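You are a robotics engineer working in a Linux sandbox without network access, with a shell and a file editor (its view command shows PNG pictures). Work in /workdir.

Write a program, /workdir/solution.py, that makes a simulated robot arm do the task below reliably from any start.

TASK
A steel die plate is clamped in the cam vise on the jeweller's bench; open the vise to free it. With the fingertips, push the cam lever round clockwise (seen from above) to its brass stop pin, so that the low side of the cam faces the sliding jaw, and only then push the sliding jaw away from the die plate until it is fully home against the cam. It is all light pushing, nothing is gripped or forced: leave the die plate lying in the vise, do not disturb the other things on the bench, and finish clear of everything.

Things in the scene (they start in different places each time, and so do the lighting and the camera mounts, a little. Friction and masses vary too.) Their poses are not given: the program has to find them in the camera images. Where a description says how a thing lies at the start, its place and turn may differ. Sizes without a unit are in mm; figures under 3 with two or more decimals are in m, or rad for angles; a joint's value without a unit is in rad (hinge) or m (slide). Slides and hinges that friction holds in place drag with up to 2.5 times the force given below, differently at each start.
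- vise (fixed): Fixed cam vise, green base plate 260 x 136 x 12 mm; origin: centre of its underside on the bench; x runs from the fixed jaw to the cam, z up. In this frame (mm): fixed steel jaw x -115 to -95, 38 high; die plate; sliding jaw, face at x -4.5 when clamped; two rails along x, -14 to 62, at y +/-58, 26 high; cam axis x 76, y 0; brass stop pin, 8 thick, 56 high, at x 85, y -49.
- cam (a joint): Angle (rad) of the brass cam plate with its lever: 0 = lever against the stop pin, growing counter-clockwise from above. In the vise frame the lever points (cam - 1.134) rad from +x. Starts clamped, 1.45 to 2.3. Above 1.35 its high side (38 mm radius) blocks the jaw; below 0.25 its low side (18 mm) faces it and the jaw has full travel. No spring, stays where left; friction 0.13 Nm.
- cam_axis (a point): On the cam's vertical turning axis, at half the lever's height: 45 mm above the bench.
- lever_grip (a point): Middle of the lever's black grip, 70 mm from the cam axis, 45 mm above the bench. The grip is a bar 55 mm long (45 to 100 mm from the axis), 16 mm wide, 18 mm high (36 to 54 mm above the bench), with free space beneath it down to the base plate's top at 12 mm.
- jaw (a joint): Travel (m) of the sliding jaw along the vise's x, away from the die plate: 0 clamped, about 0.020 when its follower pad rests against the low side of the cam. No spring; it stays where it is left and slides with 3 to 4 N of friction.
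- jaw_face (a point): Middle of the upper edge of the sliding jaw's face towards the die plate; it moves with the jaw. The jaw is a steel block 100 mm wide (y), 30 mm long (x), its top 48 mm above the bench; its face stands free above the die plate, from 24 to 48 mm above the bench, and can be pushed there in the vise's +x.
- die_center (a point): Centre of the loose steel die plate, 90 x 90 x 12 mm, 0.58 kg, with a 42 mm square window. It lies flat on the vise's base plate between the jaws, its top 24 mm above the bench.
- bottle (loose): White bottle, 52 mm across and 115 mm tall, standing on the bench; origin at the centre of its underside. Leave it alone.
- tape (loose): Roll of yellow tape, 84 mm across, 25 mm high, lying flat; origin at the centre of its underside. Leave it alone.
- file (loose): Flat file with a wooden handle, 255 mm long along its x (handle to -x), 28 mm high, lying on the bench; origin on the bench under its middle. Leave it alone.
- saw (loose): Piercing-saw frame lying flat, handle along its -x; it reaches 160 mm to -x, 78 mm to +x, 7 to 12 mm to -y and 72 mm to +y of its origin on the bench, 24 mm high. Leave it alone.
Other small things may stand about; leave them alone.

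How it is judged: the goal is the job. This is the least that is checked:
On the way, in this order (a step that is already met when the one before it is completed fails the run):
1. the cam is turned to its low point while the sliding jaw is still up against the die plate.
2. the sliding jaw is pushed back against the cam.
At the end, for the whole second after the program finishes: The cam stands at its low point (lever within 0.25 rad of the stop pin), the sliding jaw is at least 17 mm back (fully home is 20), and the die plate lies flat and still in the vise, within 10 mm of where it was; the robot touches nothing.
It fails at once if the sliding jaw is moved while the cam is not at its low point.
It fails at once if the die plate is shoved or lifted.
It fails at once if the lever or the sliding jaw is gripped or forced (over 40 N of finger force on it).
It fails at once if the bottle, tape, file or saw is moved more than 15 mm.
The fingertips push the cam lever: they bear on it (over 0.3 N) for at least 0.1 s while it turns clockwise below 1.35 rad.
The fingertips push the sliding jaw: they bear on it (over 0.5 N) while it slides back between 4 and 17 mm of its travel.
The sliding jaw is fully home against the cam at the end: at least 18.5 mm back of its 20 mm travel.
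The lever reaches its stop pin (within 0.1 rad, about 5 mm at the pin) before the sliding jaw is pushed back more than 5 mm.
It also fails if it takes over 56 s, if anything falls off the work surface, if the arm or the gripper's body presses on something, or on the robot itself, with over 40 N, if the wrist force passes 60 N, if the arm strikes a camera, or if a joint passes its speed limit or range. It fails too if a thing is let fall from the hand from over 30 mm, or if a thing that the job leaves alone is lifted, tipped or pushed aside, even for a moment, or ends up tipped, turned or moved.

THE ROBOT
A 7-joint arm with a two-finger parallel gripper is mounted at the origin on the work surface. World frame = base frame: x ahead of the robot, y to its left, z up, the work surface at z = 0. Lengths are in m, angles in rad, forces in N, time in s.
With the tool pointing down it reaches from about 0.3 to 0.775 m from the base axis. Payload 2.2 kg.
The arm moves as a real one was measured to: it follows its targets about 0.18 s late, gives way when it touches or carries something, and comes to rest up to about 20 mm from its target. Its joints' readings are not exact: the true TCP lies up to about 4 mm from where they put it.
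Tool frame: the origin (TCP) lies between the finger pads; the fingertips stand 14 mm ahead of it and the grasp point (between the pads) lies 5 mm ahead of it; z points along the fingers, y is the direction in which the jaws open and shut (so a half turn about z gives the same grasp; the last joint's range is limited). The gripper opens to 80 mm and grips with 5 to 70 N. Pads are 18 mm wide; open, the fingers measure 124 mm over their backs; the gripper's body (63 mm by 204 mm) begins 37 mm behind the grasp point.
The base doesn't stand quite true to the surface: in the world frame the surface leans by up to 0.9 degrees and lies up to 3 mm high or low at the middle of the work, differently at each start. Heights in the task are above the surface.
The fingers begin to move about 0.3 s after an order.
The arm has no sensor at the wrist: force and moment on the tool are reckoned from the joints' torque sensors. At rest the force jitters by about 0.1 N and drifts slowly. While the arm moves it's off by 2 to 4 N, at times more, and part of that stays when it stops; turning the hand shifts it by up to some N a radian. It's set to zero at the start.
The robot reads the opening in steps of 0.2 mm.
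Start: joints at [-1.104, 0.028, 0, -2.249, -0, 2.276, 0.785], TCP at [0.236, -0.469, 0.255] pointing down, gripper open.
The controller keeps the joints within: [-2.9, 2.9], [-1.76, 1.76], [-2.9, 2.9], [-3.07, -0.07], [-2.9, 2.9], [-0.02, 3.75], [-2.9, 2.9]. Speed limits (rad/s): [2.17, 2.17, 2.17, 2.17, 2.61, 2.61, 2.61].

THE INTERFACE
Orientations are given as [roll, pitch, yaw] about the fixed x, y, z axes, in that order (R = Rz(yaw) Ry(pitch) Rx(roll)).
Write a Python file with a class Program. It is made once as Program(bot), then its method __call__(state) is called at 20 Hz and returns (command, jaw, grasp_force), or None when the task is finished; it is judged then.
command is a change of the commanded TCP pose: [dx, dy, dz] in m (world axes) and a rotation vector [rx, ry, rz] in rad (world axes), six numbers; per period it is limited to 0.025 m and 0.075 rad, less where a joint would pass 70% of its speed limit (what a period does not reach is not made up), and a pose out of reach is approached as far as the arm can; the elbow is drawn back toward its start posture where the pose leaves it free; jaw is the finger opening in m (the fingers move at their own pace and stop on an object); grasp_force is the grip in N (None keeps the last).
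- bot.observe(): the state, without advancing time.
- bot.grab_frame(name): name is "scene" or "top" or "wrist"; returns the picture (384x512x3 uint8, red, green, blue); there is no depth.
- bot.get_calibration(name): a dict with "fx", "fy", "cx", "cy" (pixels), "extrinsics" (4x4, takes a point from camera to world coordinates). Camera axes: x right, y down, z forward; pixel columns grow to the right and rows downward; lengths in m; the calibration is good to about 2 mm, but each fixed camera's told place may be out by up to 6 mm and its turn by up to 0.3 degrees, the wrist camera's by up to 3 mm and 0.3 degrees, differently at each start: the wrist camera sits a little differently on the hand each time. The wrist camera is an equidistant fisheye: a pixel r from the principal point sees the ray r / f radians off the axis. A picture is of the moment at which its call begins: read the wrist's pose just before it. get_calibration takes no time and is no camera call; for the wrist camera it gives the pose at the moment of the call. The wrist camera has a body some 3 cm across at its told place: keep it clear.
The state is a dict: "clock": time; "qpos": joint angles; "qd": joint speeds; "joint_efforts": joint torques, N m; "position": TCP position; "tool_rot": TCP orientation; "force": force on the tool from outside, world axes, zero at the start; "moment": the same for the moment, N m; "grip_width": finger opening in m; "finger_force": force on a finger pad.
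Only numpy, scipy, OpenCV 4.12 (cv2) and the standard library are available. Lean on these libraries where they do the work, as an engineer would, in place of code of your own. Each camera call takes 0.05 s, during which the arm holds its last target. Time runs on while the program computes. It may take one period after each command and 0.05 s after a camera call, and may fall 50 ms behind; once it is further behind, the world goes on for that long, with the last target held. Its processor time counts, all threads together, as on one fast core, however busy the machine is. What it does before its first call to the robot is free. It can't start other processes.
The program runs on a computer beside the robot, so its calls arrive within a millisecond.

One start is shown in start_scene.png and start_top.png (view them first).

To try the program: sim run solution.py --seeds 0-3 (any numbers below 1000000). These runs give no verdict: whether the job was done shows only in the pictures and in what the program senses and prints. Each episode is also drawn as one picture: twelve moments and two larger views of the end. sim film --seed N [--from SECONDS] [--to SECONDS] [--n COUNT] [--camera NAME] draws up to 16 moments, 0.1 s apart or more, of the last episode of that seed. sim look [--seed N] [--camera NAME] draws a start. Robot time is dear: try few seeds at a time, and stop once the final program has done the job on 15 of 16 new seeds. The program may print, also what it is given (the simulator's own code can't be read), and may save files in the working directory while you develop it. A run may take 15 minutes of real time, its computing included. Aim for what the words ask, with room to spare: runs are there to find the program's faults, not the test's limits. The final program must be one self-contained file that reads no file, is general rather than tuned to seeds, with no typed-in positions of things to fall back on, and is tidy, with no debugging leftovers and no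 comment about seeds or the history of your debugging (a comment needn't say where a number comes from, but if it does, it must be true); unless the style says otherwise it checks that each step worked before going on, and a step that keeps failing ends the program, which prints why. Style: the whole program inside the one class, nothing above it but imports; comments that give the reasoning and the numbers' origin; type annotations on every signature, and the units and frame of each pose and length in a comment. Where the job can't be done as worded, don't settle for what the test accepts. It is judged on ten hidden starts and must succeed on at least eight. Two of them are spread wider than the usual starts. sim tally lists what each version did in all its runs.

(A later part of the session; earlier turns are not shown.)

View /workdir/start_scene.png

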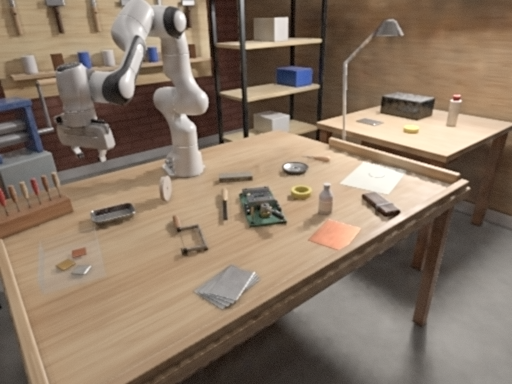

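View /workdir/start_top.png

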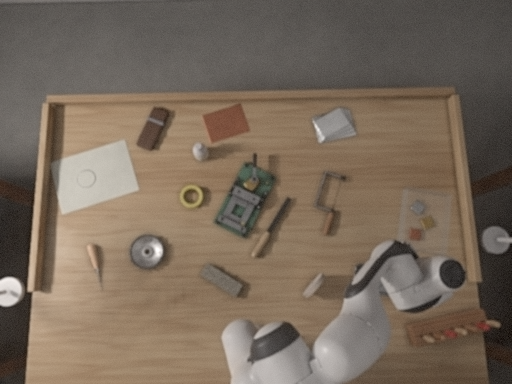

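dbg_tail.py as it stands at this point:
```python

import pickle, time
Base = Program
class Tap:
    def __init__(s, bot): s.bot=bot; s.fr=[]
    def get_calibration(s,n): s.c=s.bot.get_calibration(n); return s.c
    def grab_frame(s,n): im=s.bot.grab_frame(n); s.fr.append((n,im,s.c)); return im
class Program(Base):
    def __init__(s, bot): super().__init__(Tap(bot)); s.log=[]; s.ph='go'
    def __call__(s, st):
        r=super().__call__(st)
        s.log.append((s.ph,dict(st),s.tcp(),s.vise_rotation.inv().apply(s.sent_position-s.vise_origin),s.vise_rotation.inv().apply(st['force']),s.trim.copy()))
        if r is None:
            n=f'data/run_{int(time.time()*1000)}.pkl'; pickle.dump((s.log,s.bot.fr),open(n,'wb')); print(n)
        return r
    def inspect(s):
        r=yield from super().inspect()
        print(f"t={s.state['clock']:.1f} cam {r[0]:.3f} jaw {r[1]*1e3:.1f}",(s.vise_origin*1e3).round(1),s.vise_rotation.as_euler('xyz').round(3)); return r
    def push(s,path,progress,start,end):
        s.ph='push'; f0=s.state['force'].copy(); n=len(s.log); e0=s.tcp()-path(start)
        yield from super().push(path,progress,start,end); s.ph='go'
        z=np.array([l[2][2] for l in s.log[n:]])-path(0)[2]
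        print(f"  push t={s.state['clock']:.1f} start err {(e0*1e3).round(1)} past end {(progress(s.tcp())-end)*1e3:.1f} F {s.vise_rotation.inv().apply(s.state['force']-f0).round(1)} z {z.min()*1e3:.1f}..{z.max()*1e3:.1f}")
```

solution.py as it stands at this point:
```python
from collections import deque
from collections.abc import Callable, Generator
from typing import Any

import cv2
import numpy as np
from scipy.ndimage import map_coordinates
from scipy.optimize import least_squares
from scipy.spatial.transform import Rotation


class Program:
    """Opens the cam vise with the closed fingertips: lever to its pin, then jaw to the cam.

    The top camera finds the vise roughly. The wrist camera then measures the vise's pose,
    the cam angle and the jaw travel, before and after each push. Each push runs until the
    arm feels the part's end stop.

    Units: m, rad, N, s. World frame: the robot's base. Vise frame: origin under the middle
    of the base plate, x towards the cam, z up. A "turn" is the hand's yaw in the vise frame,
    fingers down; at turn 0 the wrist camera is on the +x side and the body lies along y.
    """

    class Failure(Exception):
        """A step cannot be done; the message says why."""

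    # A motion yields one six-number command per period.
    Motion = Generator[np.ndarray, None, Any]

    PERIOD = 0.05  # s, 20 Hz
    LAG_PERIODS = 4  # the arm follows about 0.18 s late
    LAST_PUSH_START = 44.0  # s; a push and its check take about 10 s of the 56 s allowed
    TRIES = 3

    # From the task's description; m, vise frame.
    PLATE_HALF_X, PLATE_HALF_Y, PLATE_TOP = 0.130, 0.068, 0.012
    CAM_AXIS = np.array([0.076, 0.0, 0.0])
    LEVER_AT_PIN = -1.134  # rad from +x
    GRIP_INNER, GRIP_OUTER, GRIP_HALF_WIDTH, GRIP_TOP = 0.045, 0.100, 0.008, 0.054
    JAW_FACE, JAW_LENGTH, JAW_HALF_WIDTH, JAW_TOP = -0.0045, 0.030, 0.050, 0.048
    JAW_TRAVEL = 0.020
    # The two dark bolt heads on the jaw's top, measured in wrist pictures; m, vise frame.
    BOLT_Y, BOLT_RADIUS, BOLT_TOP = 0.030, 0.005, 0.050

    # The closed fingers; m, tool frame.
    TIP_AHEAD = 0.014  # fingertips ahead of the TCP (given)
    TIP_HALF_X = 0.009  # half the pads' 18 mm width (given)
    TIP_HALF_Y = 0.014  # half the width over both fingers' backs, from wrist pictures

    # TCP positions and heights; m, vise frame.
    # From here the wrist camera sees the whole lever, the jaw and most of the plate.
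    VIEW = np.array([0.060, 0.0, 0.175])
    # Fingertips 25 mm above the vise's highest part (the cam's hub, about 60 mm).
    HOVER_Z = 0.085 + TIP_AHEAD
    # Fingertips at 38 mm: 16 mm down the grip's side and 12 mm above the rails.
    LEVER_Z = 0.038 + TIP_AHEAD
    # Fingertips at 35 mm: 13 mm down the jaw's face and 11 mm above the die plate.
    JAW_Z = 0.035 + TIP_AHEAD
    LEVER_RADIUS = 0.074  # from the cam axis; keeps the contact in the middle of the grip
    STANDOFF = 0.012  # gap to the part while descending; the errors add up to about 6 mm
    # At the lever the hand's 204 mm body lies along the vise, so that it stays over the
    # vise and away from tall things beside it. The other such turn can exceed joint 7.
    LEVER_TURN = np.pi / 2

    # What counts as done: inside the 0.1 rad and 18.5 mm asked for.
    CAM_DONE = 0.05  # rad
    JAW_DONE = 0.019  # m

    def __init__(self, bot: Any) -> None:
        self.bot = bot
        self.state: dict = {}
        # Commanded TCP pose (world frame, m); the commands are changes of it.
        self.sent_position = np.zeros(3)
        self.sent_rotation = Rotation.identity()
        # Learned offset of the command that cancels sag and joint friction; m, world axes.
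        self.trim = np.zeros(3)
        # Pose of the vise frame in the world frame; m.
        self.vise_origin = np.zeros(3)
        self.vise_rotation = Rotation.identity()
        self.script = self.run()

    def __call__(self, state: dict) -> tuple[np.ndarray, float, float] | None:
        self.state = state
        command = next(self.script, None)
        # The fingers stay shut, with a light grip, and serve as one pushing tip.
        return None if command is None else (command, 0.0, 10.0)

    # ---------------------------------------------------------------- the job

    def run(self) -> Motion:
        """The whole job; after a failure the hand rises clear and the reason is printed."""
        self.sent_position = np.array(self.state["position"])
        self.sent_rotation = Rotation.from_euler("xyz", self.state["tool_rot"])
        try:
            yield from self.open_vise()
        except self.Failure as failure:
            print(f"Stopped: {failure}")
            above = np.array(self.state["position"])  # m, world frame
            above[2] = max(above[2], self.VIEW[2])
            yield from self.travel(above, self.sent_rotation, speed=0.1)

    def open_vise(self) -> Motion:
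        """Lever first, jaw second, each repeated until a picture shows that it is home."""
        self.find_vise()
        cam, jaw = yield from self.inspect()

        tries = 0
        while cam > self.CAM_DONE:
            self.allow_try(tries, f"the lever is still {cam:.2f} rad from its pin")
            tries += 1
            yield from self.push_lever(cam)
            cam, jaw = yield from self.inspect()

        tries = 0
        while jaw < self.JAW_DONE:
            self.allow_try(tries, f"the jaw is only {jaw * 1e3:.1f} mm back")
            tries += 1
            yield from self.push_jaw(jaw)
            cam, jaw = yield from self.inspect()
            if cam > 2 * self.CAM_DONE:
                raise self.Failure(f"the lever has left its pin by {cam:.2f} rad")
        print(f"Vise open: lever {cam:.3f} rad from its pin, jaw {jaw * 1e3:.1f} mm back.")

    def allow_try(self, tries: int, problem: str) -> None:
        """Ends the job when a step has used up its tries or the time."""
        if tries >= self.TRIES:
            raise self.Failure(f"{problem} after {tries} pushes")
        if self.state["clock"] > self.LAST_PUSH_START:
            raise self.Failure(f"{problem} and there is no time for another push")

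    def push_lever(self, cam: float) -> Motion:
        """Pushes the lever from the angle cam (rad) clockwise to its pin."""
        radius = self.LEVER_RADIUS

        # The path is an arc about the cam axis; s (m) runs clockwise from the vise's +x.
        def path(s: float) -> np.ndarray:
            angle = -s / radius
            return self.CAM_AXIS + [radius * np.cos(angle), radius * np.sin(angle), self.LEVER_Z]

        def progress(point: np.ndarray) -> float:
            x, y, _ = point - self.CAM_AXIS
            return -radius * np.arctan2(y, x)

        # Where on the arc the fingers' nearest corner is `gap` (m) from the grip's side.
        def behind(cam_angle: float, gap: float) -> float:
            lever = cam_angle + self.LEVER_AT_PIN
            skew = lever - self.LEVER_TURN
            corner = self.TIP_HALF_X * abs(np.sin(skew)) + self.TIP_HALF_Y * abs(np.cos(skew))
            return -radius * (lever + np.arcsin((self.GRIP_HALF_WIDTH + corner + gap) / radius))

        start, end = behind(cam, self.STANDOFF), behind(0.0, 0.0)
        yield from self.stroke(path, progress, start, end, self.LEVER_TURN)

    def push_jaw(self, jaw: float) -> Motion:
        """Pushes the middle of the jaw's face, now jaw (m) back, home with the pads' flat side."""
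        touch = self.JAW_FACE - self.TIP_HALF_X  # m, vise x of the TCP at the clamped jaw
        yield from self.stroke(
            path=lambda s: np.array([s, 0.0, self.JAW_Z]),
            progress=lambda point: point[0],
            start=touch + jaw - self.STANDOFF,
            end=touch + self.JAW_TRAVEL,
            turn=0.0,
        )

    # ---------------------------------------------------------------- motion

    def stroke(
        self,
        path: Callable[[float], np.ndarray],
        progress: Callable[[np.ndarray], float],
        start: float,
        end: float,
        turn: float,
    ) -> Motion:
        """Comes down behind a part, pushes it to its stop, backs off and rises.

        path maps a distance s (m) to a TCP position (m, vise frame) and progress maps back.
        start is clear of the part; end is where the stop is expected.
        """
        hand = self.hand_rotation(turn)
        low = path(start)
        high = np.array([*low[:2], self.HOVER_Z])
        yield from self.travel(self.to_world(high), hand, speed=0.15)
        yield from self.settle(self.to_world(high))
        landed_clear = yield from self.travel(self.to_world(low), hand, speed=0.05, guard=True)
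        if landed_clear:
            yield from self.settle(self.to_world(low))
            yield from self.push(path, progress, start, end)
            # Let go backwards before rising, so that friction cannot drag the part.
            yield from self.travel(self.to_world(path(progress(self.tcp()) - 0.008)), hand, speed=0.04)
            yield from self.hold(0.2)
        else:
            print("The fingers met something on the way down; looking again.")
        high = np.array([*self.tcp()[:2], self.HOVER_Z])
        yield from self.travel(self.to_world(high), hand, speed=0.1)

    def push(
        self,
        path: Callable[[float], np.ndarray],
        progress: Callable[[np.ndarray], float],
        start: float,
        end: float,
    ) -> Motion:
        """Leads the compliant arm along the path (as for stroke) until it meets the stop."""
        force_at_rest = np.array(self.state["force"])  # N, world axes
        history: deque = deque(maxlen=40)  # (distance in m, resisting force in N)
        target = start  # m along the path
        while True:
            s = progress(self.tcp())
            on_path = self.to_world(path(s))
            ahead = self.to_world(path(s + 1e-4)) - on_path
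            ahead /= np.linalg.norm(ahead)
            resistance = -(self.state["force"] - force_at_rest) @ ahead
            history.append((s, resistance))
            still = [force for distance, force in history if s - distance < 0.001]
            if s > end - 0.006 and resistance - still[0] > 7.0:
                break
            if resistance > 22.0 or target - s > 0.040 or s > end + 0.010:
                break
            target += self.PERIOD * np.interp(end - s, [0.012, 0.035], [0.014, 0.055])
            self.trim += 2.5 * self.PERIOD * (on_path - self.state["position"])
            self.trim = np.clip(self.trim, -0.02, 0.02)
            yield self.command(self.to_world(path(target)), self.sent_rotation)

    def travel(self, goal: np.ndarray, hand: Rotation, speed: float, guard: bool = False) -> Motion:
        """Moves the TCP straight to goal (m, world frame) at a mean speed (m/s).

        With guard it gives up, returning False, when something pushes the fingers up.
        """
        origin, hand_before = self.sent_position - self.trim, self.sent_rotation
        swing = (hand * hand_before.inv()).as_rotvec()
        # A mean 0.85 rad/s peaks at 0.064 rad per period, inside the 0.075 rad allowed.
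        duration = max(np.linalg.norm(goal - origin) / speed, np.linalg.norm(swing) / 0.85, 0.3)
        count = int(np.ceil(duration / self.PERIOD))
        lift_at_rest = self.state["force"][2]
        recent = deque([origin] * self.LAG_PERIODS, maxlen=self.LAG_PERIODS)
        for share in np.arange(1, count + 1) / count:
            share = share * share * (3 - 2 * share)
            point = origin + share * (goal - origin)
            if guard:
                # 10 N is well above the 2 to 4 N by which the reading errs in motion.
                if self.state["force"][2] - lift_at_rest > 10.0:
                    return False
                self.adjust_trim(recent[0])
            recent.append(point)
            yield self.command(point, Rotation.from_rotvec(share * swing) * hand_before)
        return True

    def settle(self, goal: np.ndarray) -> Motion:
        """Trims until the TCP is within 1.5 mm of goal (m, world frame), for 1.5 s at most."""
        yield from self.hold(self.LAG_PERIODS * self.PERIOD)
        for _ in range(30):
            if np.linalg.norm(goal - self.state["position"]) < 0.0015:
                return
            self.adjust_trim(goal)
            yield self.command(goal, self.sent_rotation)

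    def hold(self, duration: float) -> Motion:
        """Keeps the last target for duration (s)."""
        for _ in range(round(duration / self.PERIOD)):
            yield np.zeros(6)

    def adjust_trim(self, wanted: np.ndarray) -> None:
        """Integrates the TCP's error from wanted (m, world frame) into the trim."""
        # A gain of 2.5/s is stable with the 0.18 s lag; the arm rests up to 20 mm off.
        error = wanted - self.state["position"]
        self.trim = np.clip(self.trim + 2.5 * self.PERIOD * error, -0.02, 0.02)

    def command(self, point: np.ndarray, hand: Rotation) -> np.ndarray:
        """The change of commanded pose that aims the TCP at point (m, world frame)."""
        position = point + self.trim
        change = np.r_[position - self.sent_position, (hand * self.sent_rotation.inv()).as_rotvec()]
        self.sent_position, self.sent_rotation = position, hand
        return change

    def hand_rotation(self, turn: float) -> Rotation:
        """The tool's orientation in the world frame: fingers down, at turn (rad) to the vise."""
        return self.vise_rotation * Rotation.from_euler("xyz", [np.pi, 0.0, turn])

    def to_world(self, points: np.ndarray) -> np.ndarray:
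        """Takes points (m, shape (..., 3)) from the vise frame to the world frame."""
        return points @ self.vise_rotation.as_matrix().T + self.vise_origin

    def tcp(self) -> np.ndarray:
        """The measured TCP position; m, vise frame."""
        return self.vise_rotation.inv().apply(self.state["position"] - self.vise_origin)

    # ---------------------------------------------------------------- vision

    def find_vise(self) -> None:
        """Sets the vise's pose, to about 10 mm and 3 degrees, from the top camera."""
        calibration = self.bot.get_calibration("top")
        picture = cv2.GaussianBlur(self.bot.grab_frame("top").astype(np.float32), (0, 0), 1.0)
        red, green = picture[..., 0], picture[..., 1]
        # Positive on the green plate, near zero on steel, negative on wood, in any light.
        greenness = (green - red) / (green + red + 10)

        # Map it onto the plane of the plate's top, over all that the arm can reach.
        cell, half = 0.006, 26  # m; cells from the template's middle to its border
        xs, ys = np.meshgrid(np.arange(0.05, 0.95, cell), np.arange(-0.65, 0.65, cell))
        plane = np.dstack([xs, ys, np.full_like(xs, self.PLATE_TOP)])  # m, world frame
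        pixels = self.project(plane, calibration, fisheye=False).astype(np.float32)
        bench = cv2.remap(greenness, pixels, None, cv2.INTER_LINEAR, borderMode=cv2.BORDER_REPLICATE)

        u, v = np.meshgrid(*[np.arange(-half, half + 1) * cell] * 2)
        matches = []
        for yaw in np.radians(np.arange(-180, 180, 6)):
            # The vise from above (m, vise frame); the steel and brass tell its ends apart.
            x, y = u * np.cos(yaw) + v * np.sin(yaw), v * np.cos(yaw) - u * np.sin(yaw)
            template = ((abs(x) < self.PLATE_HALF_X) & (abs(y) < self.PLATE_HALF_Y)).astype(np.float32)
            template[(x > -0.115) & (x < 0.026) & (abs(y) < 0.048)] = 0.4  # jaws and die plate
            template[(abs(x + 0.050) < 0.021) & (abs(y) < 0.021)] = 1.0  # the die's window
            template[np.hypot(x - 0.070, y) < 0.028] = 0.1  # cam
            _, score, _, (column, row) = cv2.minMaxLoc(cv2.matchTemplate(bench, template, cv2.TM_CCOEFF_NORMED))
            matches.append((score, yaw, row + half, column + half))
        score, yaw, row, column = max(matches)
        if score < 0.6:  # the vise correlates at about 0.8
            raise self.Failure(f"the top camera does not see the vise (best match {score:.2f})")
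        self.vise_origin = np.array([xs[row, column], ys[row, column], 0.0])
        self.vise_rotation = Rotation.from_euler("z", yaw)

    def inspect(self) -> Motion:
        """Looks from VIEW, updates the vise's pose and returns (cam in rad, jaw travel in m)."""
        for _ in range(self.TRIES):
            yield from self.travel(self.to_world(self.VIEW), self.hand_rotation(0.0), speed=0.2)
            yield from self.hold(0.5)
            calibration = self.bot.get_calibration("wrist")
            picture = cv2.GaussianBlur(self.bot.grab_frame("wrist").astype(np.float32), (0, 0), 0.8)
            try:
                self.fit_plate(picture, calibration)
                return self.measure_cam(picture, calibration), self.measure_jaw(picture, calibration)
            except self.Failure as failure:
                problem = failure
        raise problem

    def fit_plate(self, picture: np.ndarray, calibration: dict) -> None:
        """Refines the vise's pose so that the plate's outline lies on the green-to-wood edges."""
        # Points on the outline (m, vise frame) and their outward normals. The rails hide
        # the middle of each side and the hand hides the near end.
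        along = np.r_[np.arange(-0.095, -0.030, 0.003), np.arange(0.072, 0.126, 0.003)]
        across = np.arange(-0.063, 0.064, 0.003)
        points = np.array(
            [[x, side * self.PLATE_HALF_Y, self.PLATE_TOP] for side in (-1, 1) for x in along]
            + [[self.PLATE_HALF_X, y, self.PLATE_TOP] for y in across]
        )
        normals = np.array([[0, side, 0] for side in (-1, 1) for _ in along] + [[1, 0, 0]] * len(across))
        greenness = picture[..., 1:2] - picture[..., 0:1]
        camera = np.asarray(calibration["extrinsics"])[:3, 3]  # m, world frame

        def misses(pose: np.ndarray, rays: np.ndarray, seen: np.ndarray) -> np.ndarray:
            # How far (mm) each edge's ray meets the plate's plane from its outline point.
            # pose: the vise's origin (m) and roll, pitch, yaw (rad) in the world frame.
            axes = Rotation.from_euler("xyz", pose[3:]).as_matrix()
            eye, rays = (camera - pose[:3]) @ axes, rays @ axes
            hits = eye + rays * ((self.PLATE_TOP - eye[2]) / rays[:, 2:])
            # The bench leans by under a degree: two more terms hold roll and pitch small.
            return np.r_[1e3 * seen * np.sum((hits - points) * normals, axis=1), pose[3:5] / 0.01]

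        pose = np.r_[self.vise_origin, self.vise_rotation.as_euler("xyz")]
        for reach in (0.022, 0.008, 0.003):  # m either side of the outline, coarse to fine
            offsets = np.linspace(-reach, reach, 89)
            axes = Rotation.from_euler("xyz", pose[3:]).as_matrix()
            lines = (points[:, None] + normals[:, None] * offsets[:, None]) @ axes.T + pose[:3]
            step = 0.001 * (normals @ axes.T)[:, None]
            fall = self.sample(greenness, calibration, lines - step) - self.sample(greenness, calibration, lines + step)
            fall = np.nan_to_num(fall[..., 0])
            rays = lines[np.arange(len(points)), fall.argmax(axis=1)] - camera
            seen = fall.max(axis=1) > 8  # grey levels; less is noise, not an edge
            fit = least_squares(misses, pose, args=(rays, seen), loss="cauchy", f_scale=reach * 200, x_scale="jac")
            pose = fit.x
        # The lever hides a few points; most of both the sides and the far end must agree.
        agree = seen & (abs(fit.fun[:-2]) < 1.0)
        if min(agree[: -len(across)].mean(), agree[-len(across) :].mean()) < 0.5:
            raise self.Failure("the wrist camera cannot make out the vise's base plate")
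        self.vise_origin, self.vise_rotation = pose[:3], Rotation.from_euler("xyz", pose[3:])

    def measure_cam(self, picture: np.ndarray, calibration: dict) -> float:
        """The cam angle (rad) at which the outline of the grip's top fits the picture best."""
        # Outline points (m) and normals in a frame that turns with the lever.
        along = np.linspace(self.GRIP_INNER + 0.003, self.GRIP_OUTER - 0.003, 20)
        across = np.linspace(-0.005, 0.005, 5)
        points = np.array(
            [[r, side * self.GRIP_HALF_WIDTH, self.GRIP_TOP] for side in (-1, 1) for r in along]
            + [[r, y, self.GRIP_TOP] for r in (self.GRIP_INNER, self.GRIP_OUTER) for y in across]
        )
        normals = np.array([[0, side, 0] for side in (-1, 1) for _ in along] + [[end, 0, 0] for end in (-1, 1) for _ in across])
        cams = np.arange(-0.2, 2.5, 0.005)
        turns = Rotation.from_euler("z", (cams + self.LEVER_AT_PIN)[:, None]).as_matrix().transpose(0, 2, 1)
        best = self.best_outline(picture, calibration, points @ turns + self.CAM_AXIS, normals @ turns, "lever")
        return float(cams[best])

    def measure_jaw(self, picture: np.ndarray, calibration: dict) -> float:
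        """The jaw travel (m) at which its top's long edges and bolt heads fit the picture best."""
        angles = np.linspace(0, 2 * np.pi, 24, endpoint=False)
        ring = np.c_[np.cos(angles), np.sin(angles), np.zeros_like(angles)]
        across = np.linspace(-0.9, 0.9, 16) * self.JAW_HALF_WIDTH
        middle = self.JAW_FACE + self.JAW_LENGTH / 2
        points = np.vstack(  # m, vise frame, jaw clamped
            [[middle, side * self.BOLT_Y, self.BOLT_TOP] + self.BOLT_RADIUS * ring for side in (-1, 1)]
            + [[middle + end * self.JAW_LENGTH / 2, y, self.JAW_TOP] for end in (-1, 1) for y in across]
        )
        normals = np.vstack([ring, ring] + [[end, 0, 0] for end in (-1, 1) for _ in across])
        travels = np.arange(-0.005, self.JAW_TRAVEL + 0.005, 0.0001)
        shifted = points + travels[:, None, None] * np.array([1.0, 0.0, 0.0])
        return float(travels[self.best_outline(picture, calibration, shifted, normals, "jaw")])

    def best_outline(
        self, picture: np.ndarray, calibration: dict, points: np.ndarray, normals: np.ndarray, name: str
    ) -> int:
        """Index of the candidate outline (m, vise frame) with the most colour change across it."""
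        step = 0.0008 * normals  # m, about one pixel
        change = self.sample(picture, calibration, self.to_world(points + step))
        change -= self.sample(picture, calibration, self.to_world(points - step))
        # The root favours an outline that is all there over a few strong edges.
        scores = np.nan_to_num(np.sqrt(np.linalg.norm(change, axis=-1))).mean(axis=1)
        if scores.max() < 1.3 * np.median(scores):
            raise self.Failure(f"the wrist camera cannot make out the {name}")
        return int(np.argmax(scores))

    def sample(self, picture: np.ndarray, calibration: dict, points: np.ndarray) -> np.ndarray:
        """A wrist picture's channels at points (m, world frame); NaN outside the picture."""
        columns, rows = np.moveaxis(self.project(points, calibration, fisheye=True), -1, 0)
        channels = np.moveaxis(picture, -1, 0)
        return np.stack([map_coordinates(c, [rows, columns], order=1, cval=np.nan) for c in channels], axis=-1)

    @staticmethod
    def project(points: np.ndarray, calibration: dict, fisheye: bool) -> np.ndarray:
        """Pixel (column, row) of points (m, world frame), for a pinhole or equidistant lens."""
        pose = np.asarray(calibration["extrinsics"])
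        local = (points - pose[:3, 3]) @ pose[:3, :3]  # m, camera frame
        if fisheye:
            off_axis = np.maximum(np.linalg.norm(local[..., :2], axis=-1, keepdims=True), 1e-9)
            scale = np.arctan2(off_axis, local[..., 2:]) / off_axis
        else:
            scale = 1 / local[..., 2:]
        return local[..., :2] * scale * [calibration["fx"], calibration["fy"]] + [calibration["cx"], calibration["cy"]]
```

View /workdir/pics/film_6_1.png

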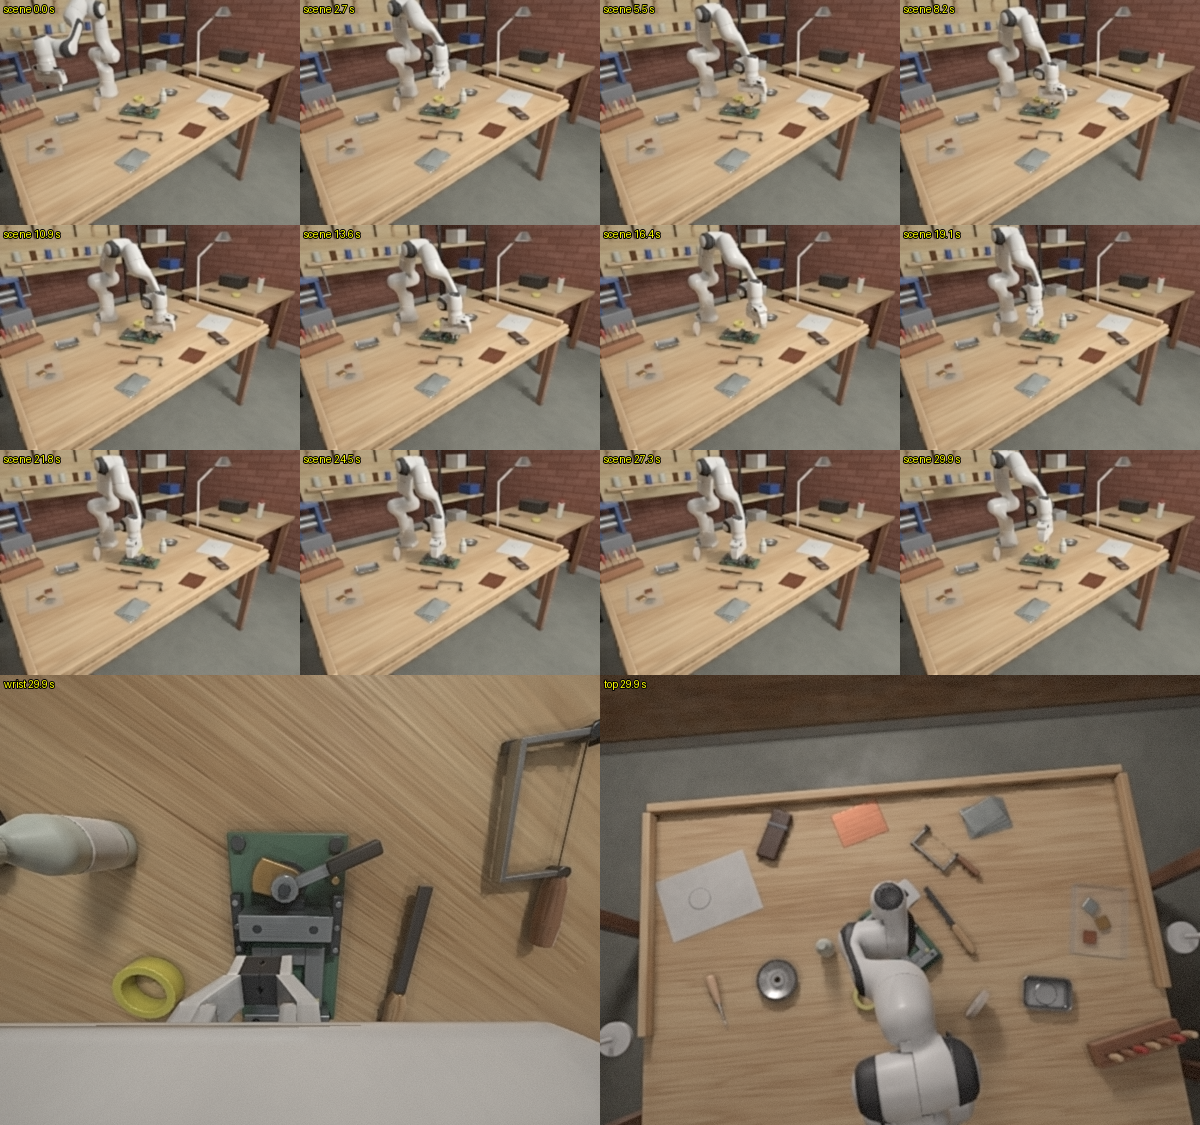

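```bash
cd /workdir; cat > ov.py <<'E'
import pickle,sys,numpy as np,cv2
from scipy.spatial.transform import Rotation as Ro
from solution import Program
class B:
    def get_calibration(s,n): return s.f[2]
    def grab_frame(s,n): return s.f[1]
rows=[]
for fn in sys.argv[1:]:
    log,fr=pickle.load(open(fn,'rb')); b=B(); p=Program(b); b.f=fr[0]; p.find_vise(); row=[]
    for f in (fr[1],fr[-1]):
        pic=cv2.GaussianBlur(f[1].astype(np.float32),(0,0),.8); p.fit_plate(pic,f[2]); cam=p.measure_cam(pic,f[2]); j=p.measure_jaw(pic,f[2])
        K=3; im=cv2.resize(f[1][...,::-1],None,fx=K,fy=K,interpolation=cv2.INTER_CUBIC)
        def poly(W,c=(0,0,255)):
            W=np.vstack([np.linspace(a,b,15) for a,b in zip(W,np.roll(W,-1,0))]); cv2.polylines(im,[np.round((p.project(W,f[2],True)+.5)*K-.5).astype(np.int32)],1,c)
        def rect(x0,x1,y,z): poly(p.to_world(np.array([[x0,-y,z],[x1,-y,z],[x1,y,z],[x0,y,z]])/1e3))
        rect(-130,130,68,12); J=0 if j<.01 else 20.3; rect(-4.5+J,25.5+J,50,48); rect(-95,-5,45,24); rect(-71,-29,21,24)
        poly(p.to_world(Ro.from_euler('z',cam-1.134).apply([[.045,-.008,.054],[.1,-.008,.054],[.1,.008,.054],[.045,.008,.054]])+p.CAM_AXIS))
        st=log[-1][1]
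        if f is fr[-1]: poly(Ro.from_euler('xyz',st['tool_rot']).apply([[.009,-.014,.014],[.009,.014,.014],[.009,.014,0],[.009,-.014,0]])+st['position'],(255,255,0))
        row.append(im[:1000,400:1200])
    rows.append(np.hstack(row))
cv2.imwrite('m.png',np.vstack(rows))
E
python3 ov.py data/run_1799221353739.pkl data/run_1799221353117.pkl
```

View /workdir/m.png

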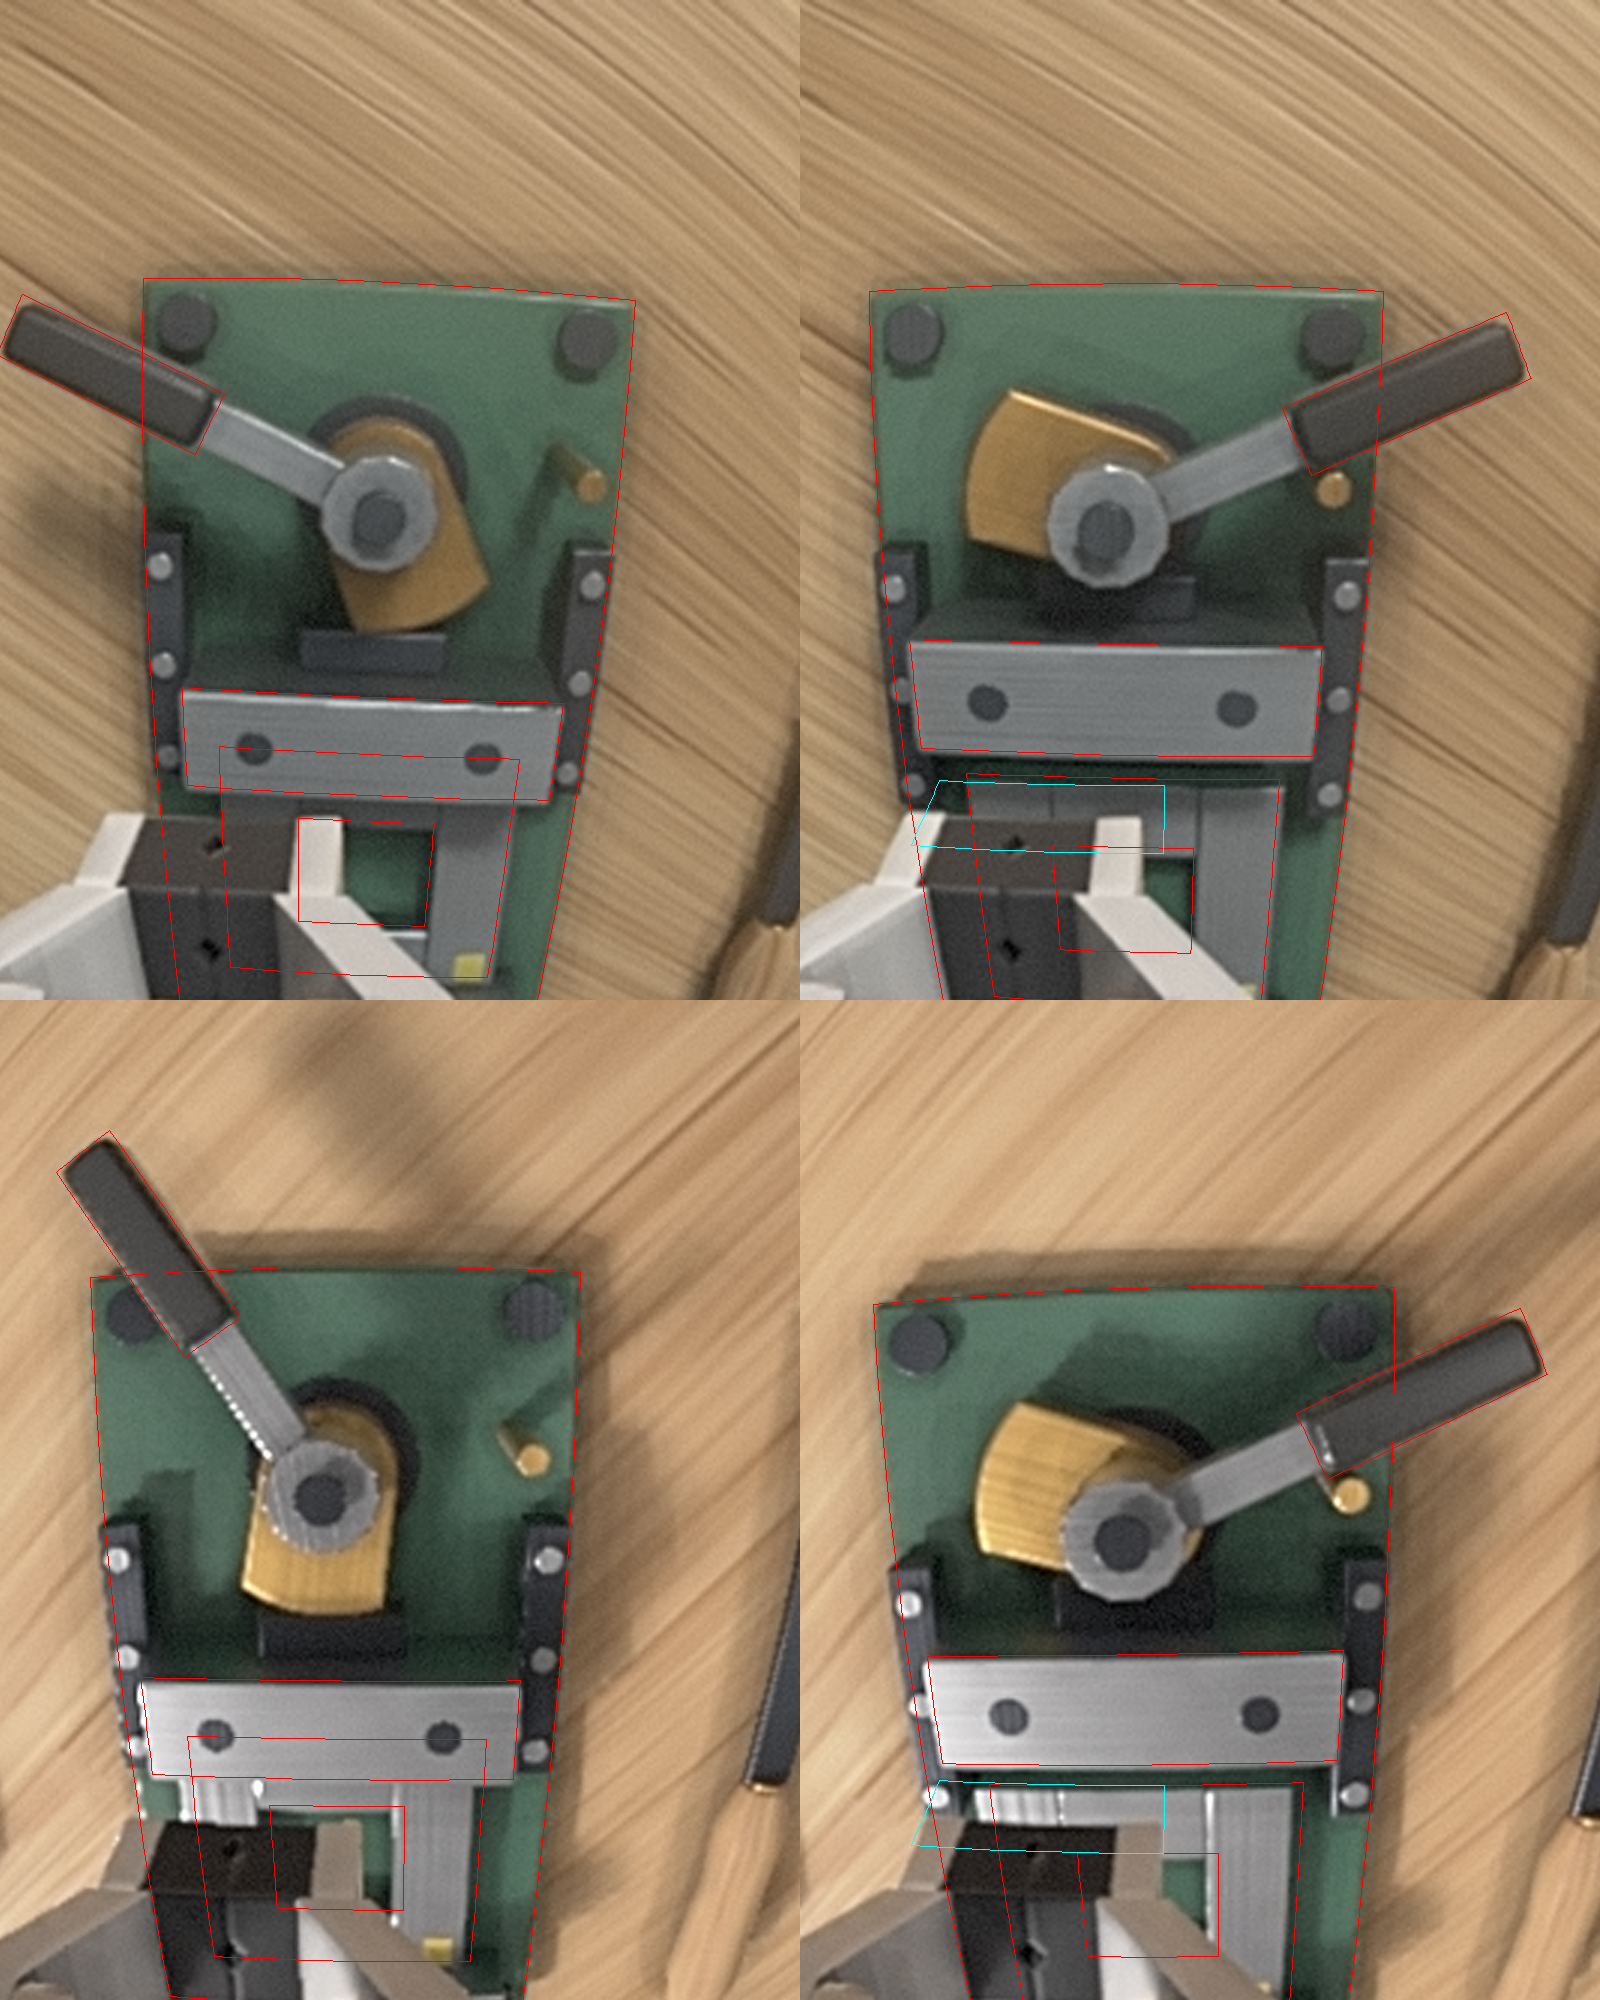

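```bash
cd /workdir; python3 - <<'E'
s=open('solution.py').read()
a=s.index("    def stroke("); b=s.index("    def hand_rotation(")
s=s[:a]+'''    def stroke(
        self,
        path: Callable[[float], np.ndarray],
        progress: Callable[[np.ndarray], float],
        start: float,
        end: float,
        turn: float,
        stop_force: float,
    ) -> Motion:
        """Comes down behind a part, pushes it to its stop, backs off and rises.

        path maps a distance s (m) to a TCP position (m, vise frame) and progress maps back.
        start is clear of the part, end is where the stop is expected, and stop_force (N)
        is more than the part's friction.
        """
        hand = self.hand_rotation(turn)
        x, y, z = path(start)
        yield from self.travel(self.to_world(np.array([x, y, self.HOVER_Z])), hand, speed=0.12)
        yield from self.hold(0.3)
        if (yield from self.descend(self.to_world(np.array([x, y, z])))):
            yield from self.push(path, progress, end, stop_force)
            # Let go backwards and upwards: the arm sags when it reverses.
            released = path(progress(self.tcp()) - 0.008) + [0.0, 0.0, 0.008]
            yield from self.travel(self.to_world(released), hand, speed=0.05)
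        else:
            print("The fingers met something on the way down; looking again.")
        above = self.sent_position - self.trim  # m, world frame
        above[2] = self.vise_origin[2] + self.HOVER_Z
        self.trim = np.zeros(3)
        yield from self.travel(above, hand, speed=0.08)
        yield from self.hold(0.2)

    def descend(self, goal: np.ndarray) -> Motion:
        """Lowers the TCP straight down to goal (m, world frame); False if it meets something."""
        # Where the arm rests depends on the way its joints last moved. So its error is
        # measured on the way down, still above the part, and taken off once. An integrator
        # would wind up against the joints' friction and overshoot.
        gate = goal + [0.0, 0.0, self.GATE_HEIGHT]
        if not (yield from self.lower(gate, speed=0.05)):
            return False
        self.trim = np.clip(gate - self.state["position"], -0.02, 0.02)  # it rests up to 20 mm off
        yield from self.travel(gate, self.sent_rotation, speed=0.03)
        yield from self.hold(0.2)
        return (yield from self.lower(goal, speed=0.025))

    def lower(self, goal: np.ndarray, speed: float) -> Motion:
        """As travel, then waits for the arm; gives up at a touch and returns False."""
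        lift_at_rest = self.state["force"][2]  # N
        for command in chain(self.travel(goal, self.sent_rotation, speed), self.hold(0.4)):
            yield command
            # The wrist reading errs by 2 to 4 N in motion, so it only backs up the pads'.
            if self.contact_force() > 0.5 or self.state["force"][2] - lift_at_rest > 10.0:
                return False
        return True

    def push(
        self,
        path: Callable[[float], np.ndarray],
        progress: Callable[[np.ndarray], float],
        end: float,
        stop_force: float,
    ) -> Motion:
        """Leads the compliant arm along the path until it meets the stop; see stroke."""
        force_at_rest = np.array(self.state["force"])  # N, world axes
        target = progress(self.tcp())  # m along the path
        recent: deque = deque(maxlen=5)  # m along the path, over the last 0.2 s
        while True:
            s = progress(self.tcp())
            recent.append(s)
            stalled = s - recent[0] < 0.0005
            # The stop can be felt up to about 8 mm before or after where it is expected.
            if stalled and self.contact_force() > stop_force and s > end - 0.014:
                return
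            # Jammed or missed: leave well short of the 40 N allowed; the next picture tells.
            load = max(self.contact_force(), np.linalg.norm(self.state["force"] - force_at_rest))
            if load > 25.0 or target - s > 0.060 or s > end + 0.014:
                return
            # The arm yields about 2 mm per N, so creeping at 14 mm/s loads the stop at 7 N/s.
            target += self.PERIOD * np.interp(end - s, [0.018, 0.040], [0.014, 0.045])
            on_path = self.to_world(path(s))
            ahead = self.to_world(path(s + 1e-4)) - on_path
            ahead /= np.linalg.norm(ahead)
            # Steer back towards the path; a gain below 1 is stable despite the arm's lag.
            steer = 0.6 * (on_path - self.state["position"])
            yield self.command(on_path + steer + (target - s) * ahead, self.sent_rotation)

    def travel(self, goal: np.ndarray, hand: Rotation, speed: float) -> Motion:
        """Moves the TCP straight to goal (m, world frame) at a mean speed (m/s), turning to hand."""
        origin, hand_before = self.sent_position - self.trim, self.sent_rotation
        swing = (hand * hand_before.inv()).as_rotvec()
        # A mean 0.85 rad/s peaks at 0.064 rad per period, inside the 0.075 rad allowed.
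        duration = max(np.linalg.norm(goal - origin) / speed, np.linalg.norm(swing) / 0.85, 0.3)
        count = int(np.ceil(duration / self.PERIOD))
        for share in np.arange(1, count + 1) / count:
            share = share * share * (3 - 2 * share)  # smooth start and stop
            yield self.command(origin + share * (goal - origin), Rotation.from_rotvec(share * swing) * hand_before)

    def hold(self, duration: float) -> Motion:
        """Keeps the last target for duration (s)."""
        for _ in range(round(duration / self.PERIOD)):
            yield np.zeros(6)

    def command(self, point: np.ndarray, hand: Rotation) -> np.ndarray:
        """The change of commanded pose that aims the TCP at point (m, world frame)."""
        position = point + self.trim
        change = np.r_[position - self.sent_position, (hand * self.sent_rotation.inv()).as_rotvec()]
        self.sent_position, self.sent_rotation = position, hand
        return change

    def contact_force(self) -> float:
        """Force (N) on the closed fingertips; the pad reading is half of what the wrist feels."""
        return 2 * self.state["finger_force"]

'''+s[b:]
s=s.replace("from typing import Any","from itertools import chain\nfrom typing import Any")
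s=s.replace("    LAG_PERIODS = 4  # the arm follows about 0.18 s late\n","")
a=s.index("    # Fingertips 25 mm above"); b=s.index("    # At the lever the hand's")
s=s[:a]+'''    # The hand turns and moves across at this height or more: its body, which begins 32 mm
    # behind the TCP, then passes over the 115 mm bottle and the fingertips over the vise.
    HOVER_Z = 0.115
    # Fingertips at 39 mm: 15 mm down the grip's side and 13 mm above the rails.
    LEVER_Z = 0.039 + TIP_AHEAD
    # Fingertips at 37 mm: 11 mm down the jaw's face and 13 mm above the die plate.
    JAW_Z = 0.037 + TIP_AHEAD
    GATE_HEIGHT = 0.026  # above LEVER_Z or JAW_Z; the fingertips are over 10 mm above the part
    LEVER_RADIUS = 0.074  # from the cam axis; keeps the contact in the middle of the grip
    STANDOFF = 0.017  # gap to the part while descending; camera and arm errors reach about 10 mm
'''+s[b:]
s=s.replace('''    # What counts as done''','''    # Forces (N) that mean the stop is reached: 4 N above the worst friction, which is
    # 2.5 x 0.13 Nm at 60 mm for the lever and 2.5 x 4 N for the jaw.
    LEVER_STOP_FORCE, JAW_STOP_FORCE = 9.5, 14.0

    # What counts as done''')
s=s.replace("start, end, self.LEVER_TURN)","start, end, self.LEVER_TURN, self.LEVER_STOP_FORCE)")
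s=s.replace("            turn=0.0,\n","            turn=0.0,\n            stop_force=self.JAW_STOP_FORCE,\n")
s=s.replace("# Learned offset of the command that cancels sag and joint friction; m, world axes.","# Offset of the command that cancels the arm's resting error; m, world axes.")
s=s.replace("LAST_PUSH_START = 44.0  # s; a push and its check take about 10 s of the 56 s allowed","LAST_PUSH_START = 41.0  # s; a push and its check take up to about 14 s of the 56 s allowed")
s=s.replace('''        tries = 0
        while jaw < self.JAW_DONE:''','''        # The jaw has not been touched yet, so this reading is the zero of its travel.
        clamped, jaw, tries = jaw, 0.0, 0
        while jaw < self.JAW_DONE:''')
s=s.replace('''            cam, jaw = yield from self.inspect()
            if cam > 2''','''            cam, reading = yield from self.inspect()
            jaw = reading - clamped
            if cam > 2''')
open('solution.py','w').write(s)
t=open('dbg_tail.py').read()
t=t[:t.index("    def push(")]+'''    def push(s,path,progress,end,sf):
        s.ph='push'; f0=s.state['force'].copy(); n=len(s.log); p0=s.tcp(); e0=p0-path(s.start)
        yield from super().push(path,progress,end,sf); s.ph='after'
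        L=s.log[n:]; z=np.array([l[2][2] for l in L])-path(0)[2]; lat=np.array([np.linalg.norm((l[2]-path(progress(l[2])))[:2]) for l in L])
        ff=np.array([l[1]['finger_force'] for l in L])*2; k=np.argmax(ff>.2)
        print(f"  push t={s.state['clock']:.1f} trim {(s.trim*1e3).round(1)} start err {(e0*1e3).round(1)} gap {(progress(L[k][2])-progress(p0))*1e3:.1f} past end {(progress(s.tcp())-end)*1e3:.1f} F {s.vise_rotation.inv().apply(s.state['force']-f0).round(1)} pad med {np.median(ff[k:]):.1f} max {ff.max():.1f} z {z.min()*1e3:.1f}..{z.max()*1e3:.1f} lat {lat.max()*1e3:.1f}")
    def stroke(s,path,progress,start,end,turn,stop_force):
        s.start=start; n=len(s.log); yield from super().stroke(path,progress,start,end,turn,stop_force); s.ph='go'
        L=s.log[n:]; c=np.array([l[1]['finger_force']>.02 for l in L]); z=min(l[2][2] for l in L)-.014
        print(f"  contacts {np.sum(c[1:]&~c[:-1])} lowest tip {z*1e3:.1f} pad peak {2*max(l[1]['finger_force'] for l in L):.1f}")
'''
t=t.replace("Base = Program","Base = Program\nnp.set_printoptions(suppress=True)")
open('dbg_tail.py','w').write(t)
E
cat solution.py dbg_tail.py > dev.py; sim run dev.py --seeds 20-21;  sim run dev.py --seeds 41
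```

```text
seed 20: ran (31.25 s)
  peaks (forces smoothed over 0.04 s; joint_speed as a share of its limit): {'wrist_N': 16.27, 'joint_speed': 0.52}
  printed:
    t=3.6 cam 2.050 jaw -1.3 [424.5  96.9  -3.9] [-0.    -0.01  -0.134]
      push t=15.1 trim [6.8 2.7 1. ] start err [-0.2  0.   1.3] gap 15.8 past end -4.6 F [ 6.2 12.2 -3.2] pad med 3.1 max 9.4 z -3.2..1.8 lat 5.7
      contacts 1 lowest tip 35.8 pad peak 10.2
    t=19.2 cam 0.000 jaw -1.3 [424.3  97.5  -3.3] [-0.    -0.004 -0.134]
      push t=27.2 trim [4.2 2.7 0.3] start err [-2.1 -0.8  1.9] gap 18.7 past end 0.7 F [-14.8  -2.    6.3] pad med 7.3 max 13.9 z 1.0..2.2 lat 0.8
      contacts 2 lowest tip 38.0 pad peak 14.9
    t=29.9 cam 0.000 jaw 19.1 [424.3  97.4  -3.5] [-0.    -0.006 -0.134]
    Vise open: lever 0.000 rad from its pin, jaw 20.4 mm back.
    data/run_1799221556868.pkl
seed 21: ran (30.2 s)
  peaks (forces smoothed over 0.04 s; joint_speed as a share of its limit): {'wrist_N': 15.57, 'joint_speed': 0.5}
  printed:
    t=3.5 cam 1.680 jaw -1.1 [551.9   6.1  -2.8] [-0.    -0.011 -0.632]
      push t=14.1 trim [7.1 0.5 2.4] start err [-0.2 -0.2  1.4] gap 15.2 past end -4.1 F [ 8.4 11.4 -2. ] pad med 3.3 max 9.5 z -2.0..1.5 lat 5.4
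      contacts 1 lowest tip 37.0 pad peak 10.3
    t=18.1 cam 0.010 jaw -1.2 [551.7   6.2  -2.2] [-0.    -0.002 -0.634]
      push t=26.2 trim [3.5 0.6 1.8] start err [-3.  -2.6  2.2] gap 18.7 past end -0.4 F [-16.8  -2.7   4.2] pad med 4.4 max 13.8 z 1.2..2.2 lat 2.6
      contacts 2 lowest tip 38.2 pad peak 14.7
    t=28.9 cam 0.005 jaw 19.1 [551.8   6.1  -2.9] [-0.    -0.004 -0.632]
    Vise open: lever 0.005 rad from its pin, jaw 20.3 mm back.
    data/run_1799221555527.pkl
seed 20 drawn, picture: /workdir/pics/film_8_20.png
seed 21 drawn, picture: /workdir/pics/film_8_21.png
2 run
seed 41: ran (31.95 s)
  peaks (forces smoothed over 0.04 s; joint_speed as a share of its limit): {'wrist_N': 15.66, 'joint_speed': 0.47}
  printed:
    t=3.9 cam 2.230 jaw -1.1 [489.7  85.1  -1.5] [-0.     0.003  0.636]
      push t=15.7 trim [3.5 1.8 2.2] start err [-3.7  1.1  2.3] gap 19.8 past end -3.6 F [ 5.  10.3  1.1] pad med 3.1 max 9.5 z 0.0..2.3 lat 2.3
      contacts 1 lowest tip 39.0 pad peak 10.3
    t=19.8 cam 0.005 jaw -1.6 [489.2  84.8  -0.7] [-0.     0.017  0.633]
      push t=27.9 trim [ 3.1 -0.6  1. ] start err [-3.7  1.6  2. ] gap 22.2 past end 2.1 F [-15.1   0.5   5.7] pad med 7.1 max 13.9 z 0.8..2.2 lat 1.6
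      contacts 2 lowest tip 37.8 pad peak 14.6
    t=30.6 cam 0.010 jaw 19.3 [489.5  84.8  -1.9] [-0.     0.002  0.635]
    Vise open: lever 0.010 rad from its pin, jaw 20.9 mm back.
    data/run_1799221589798.pkl
seed 41 drawn, picture: /workdir/pics/film_9_41.png
1 run
```

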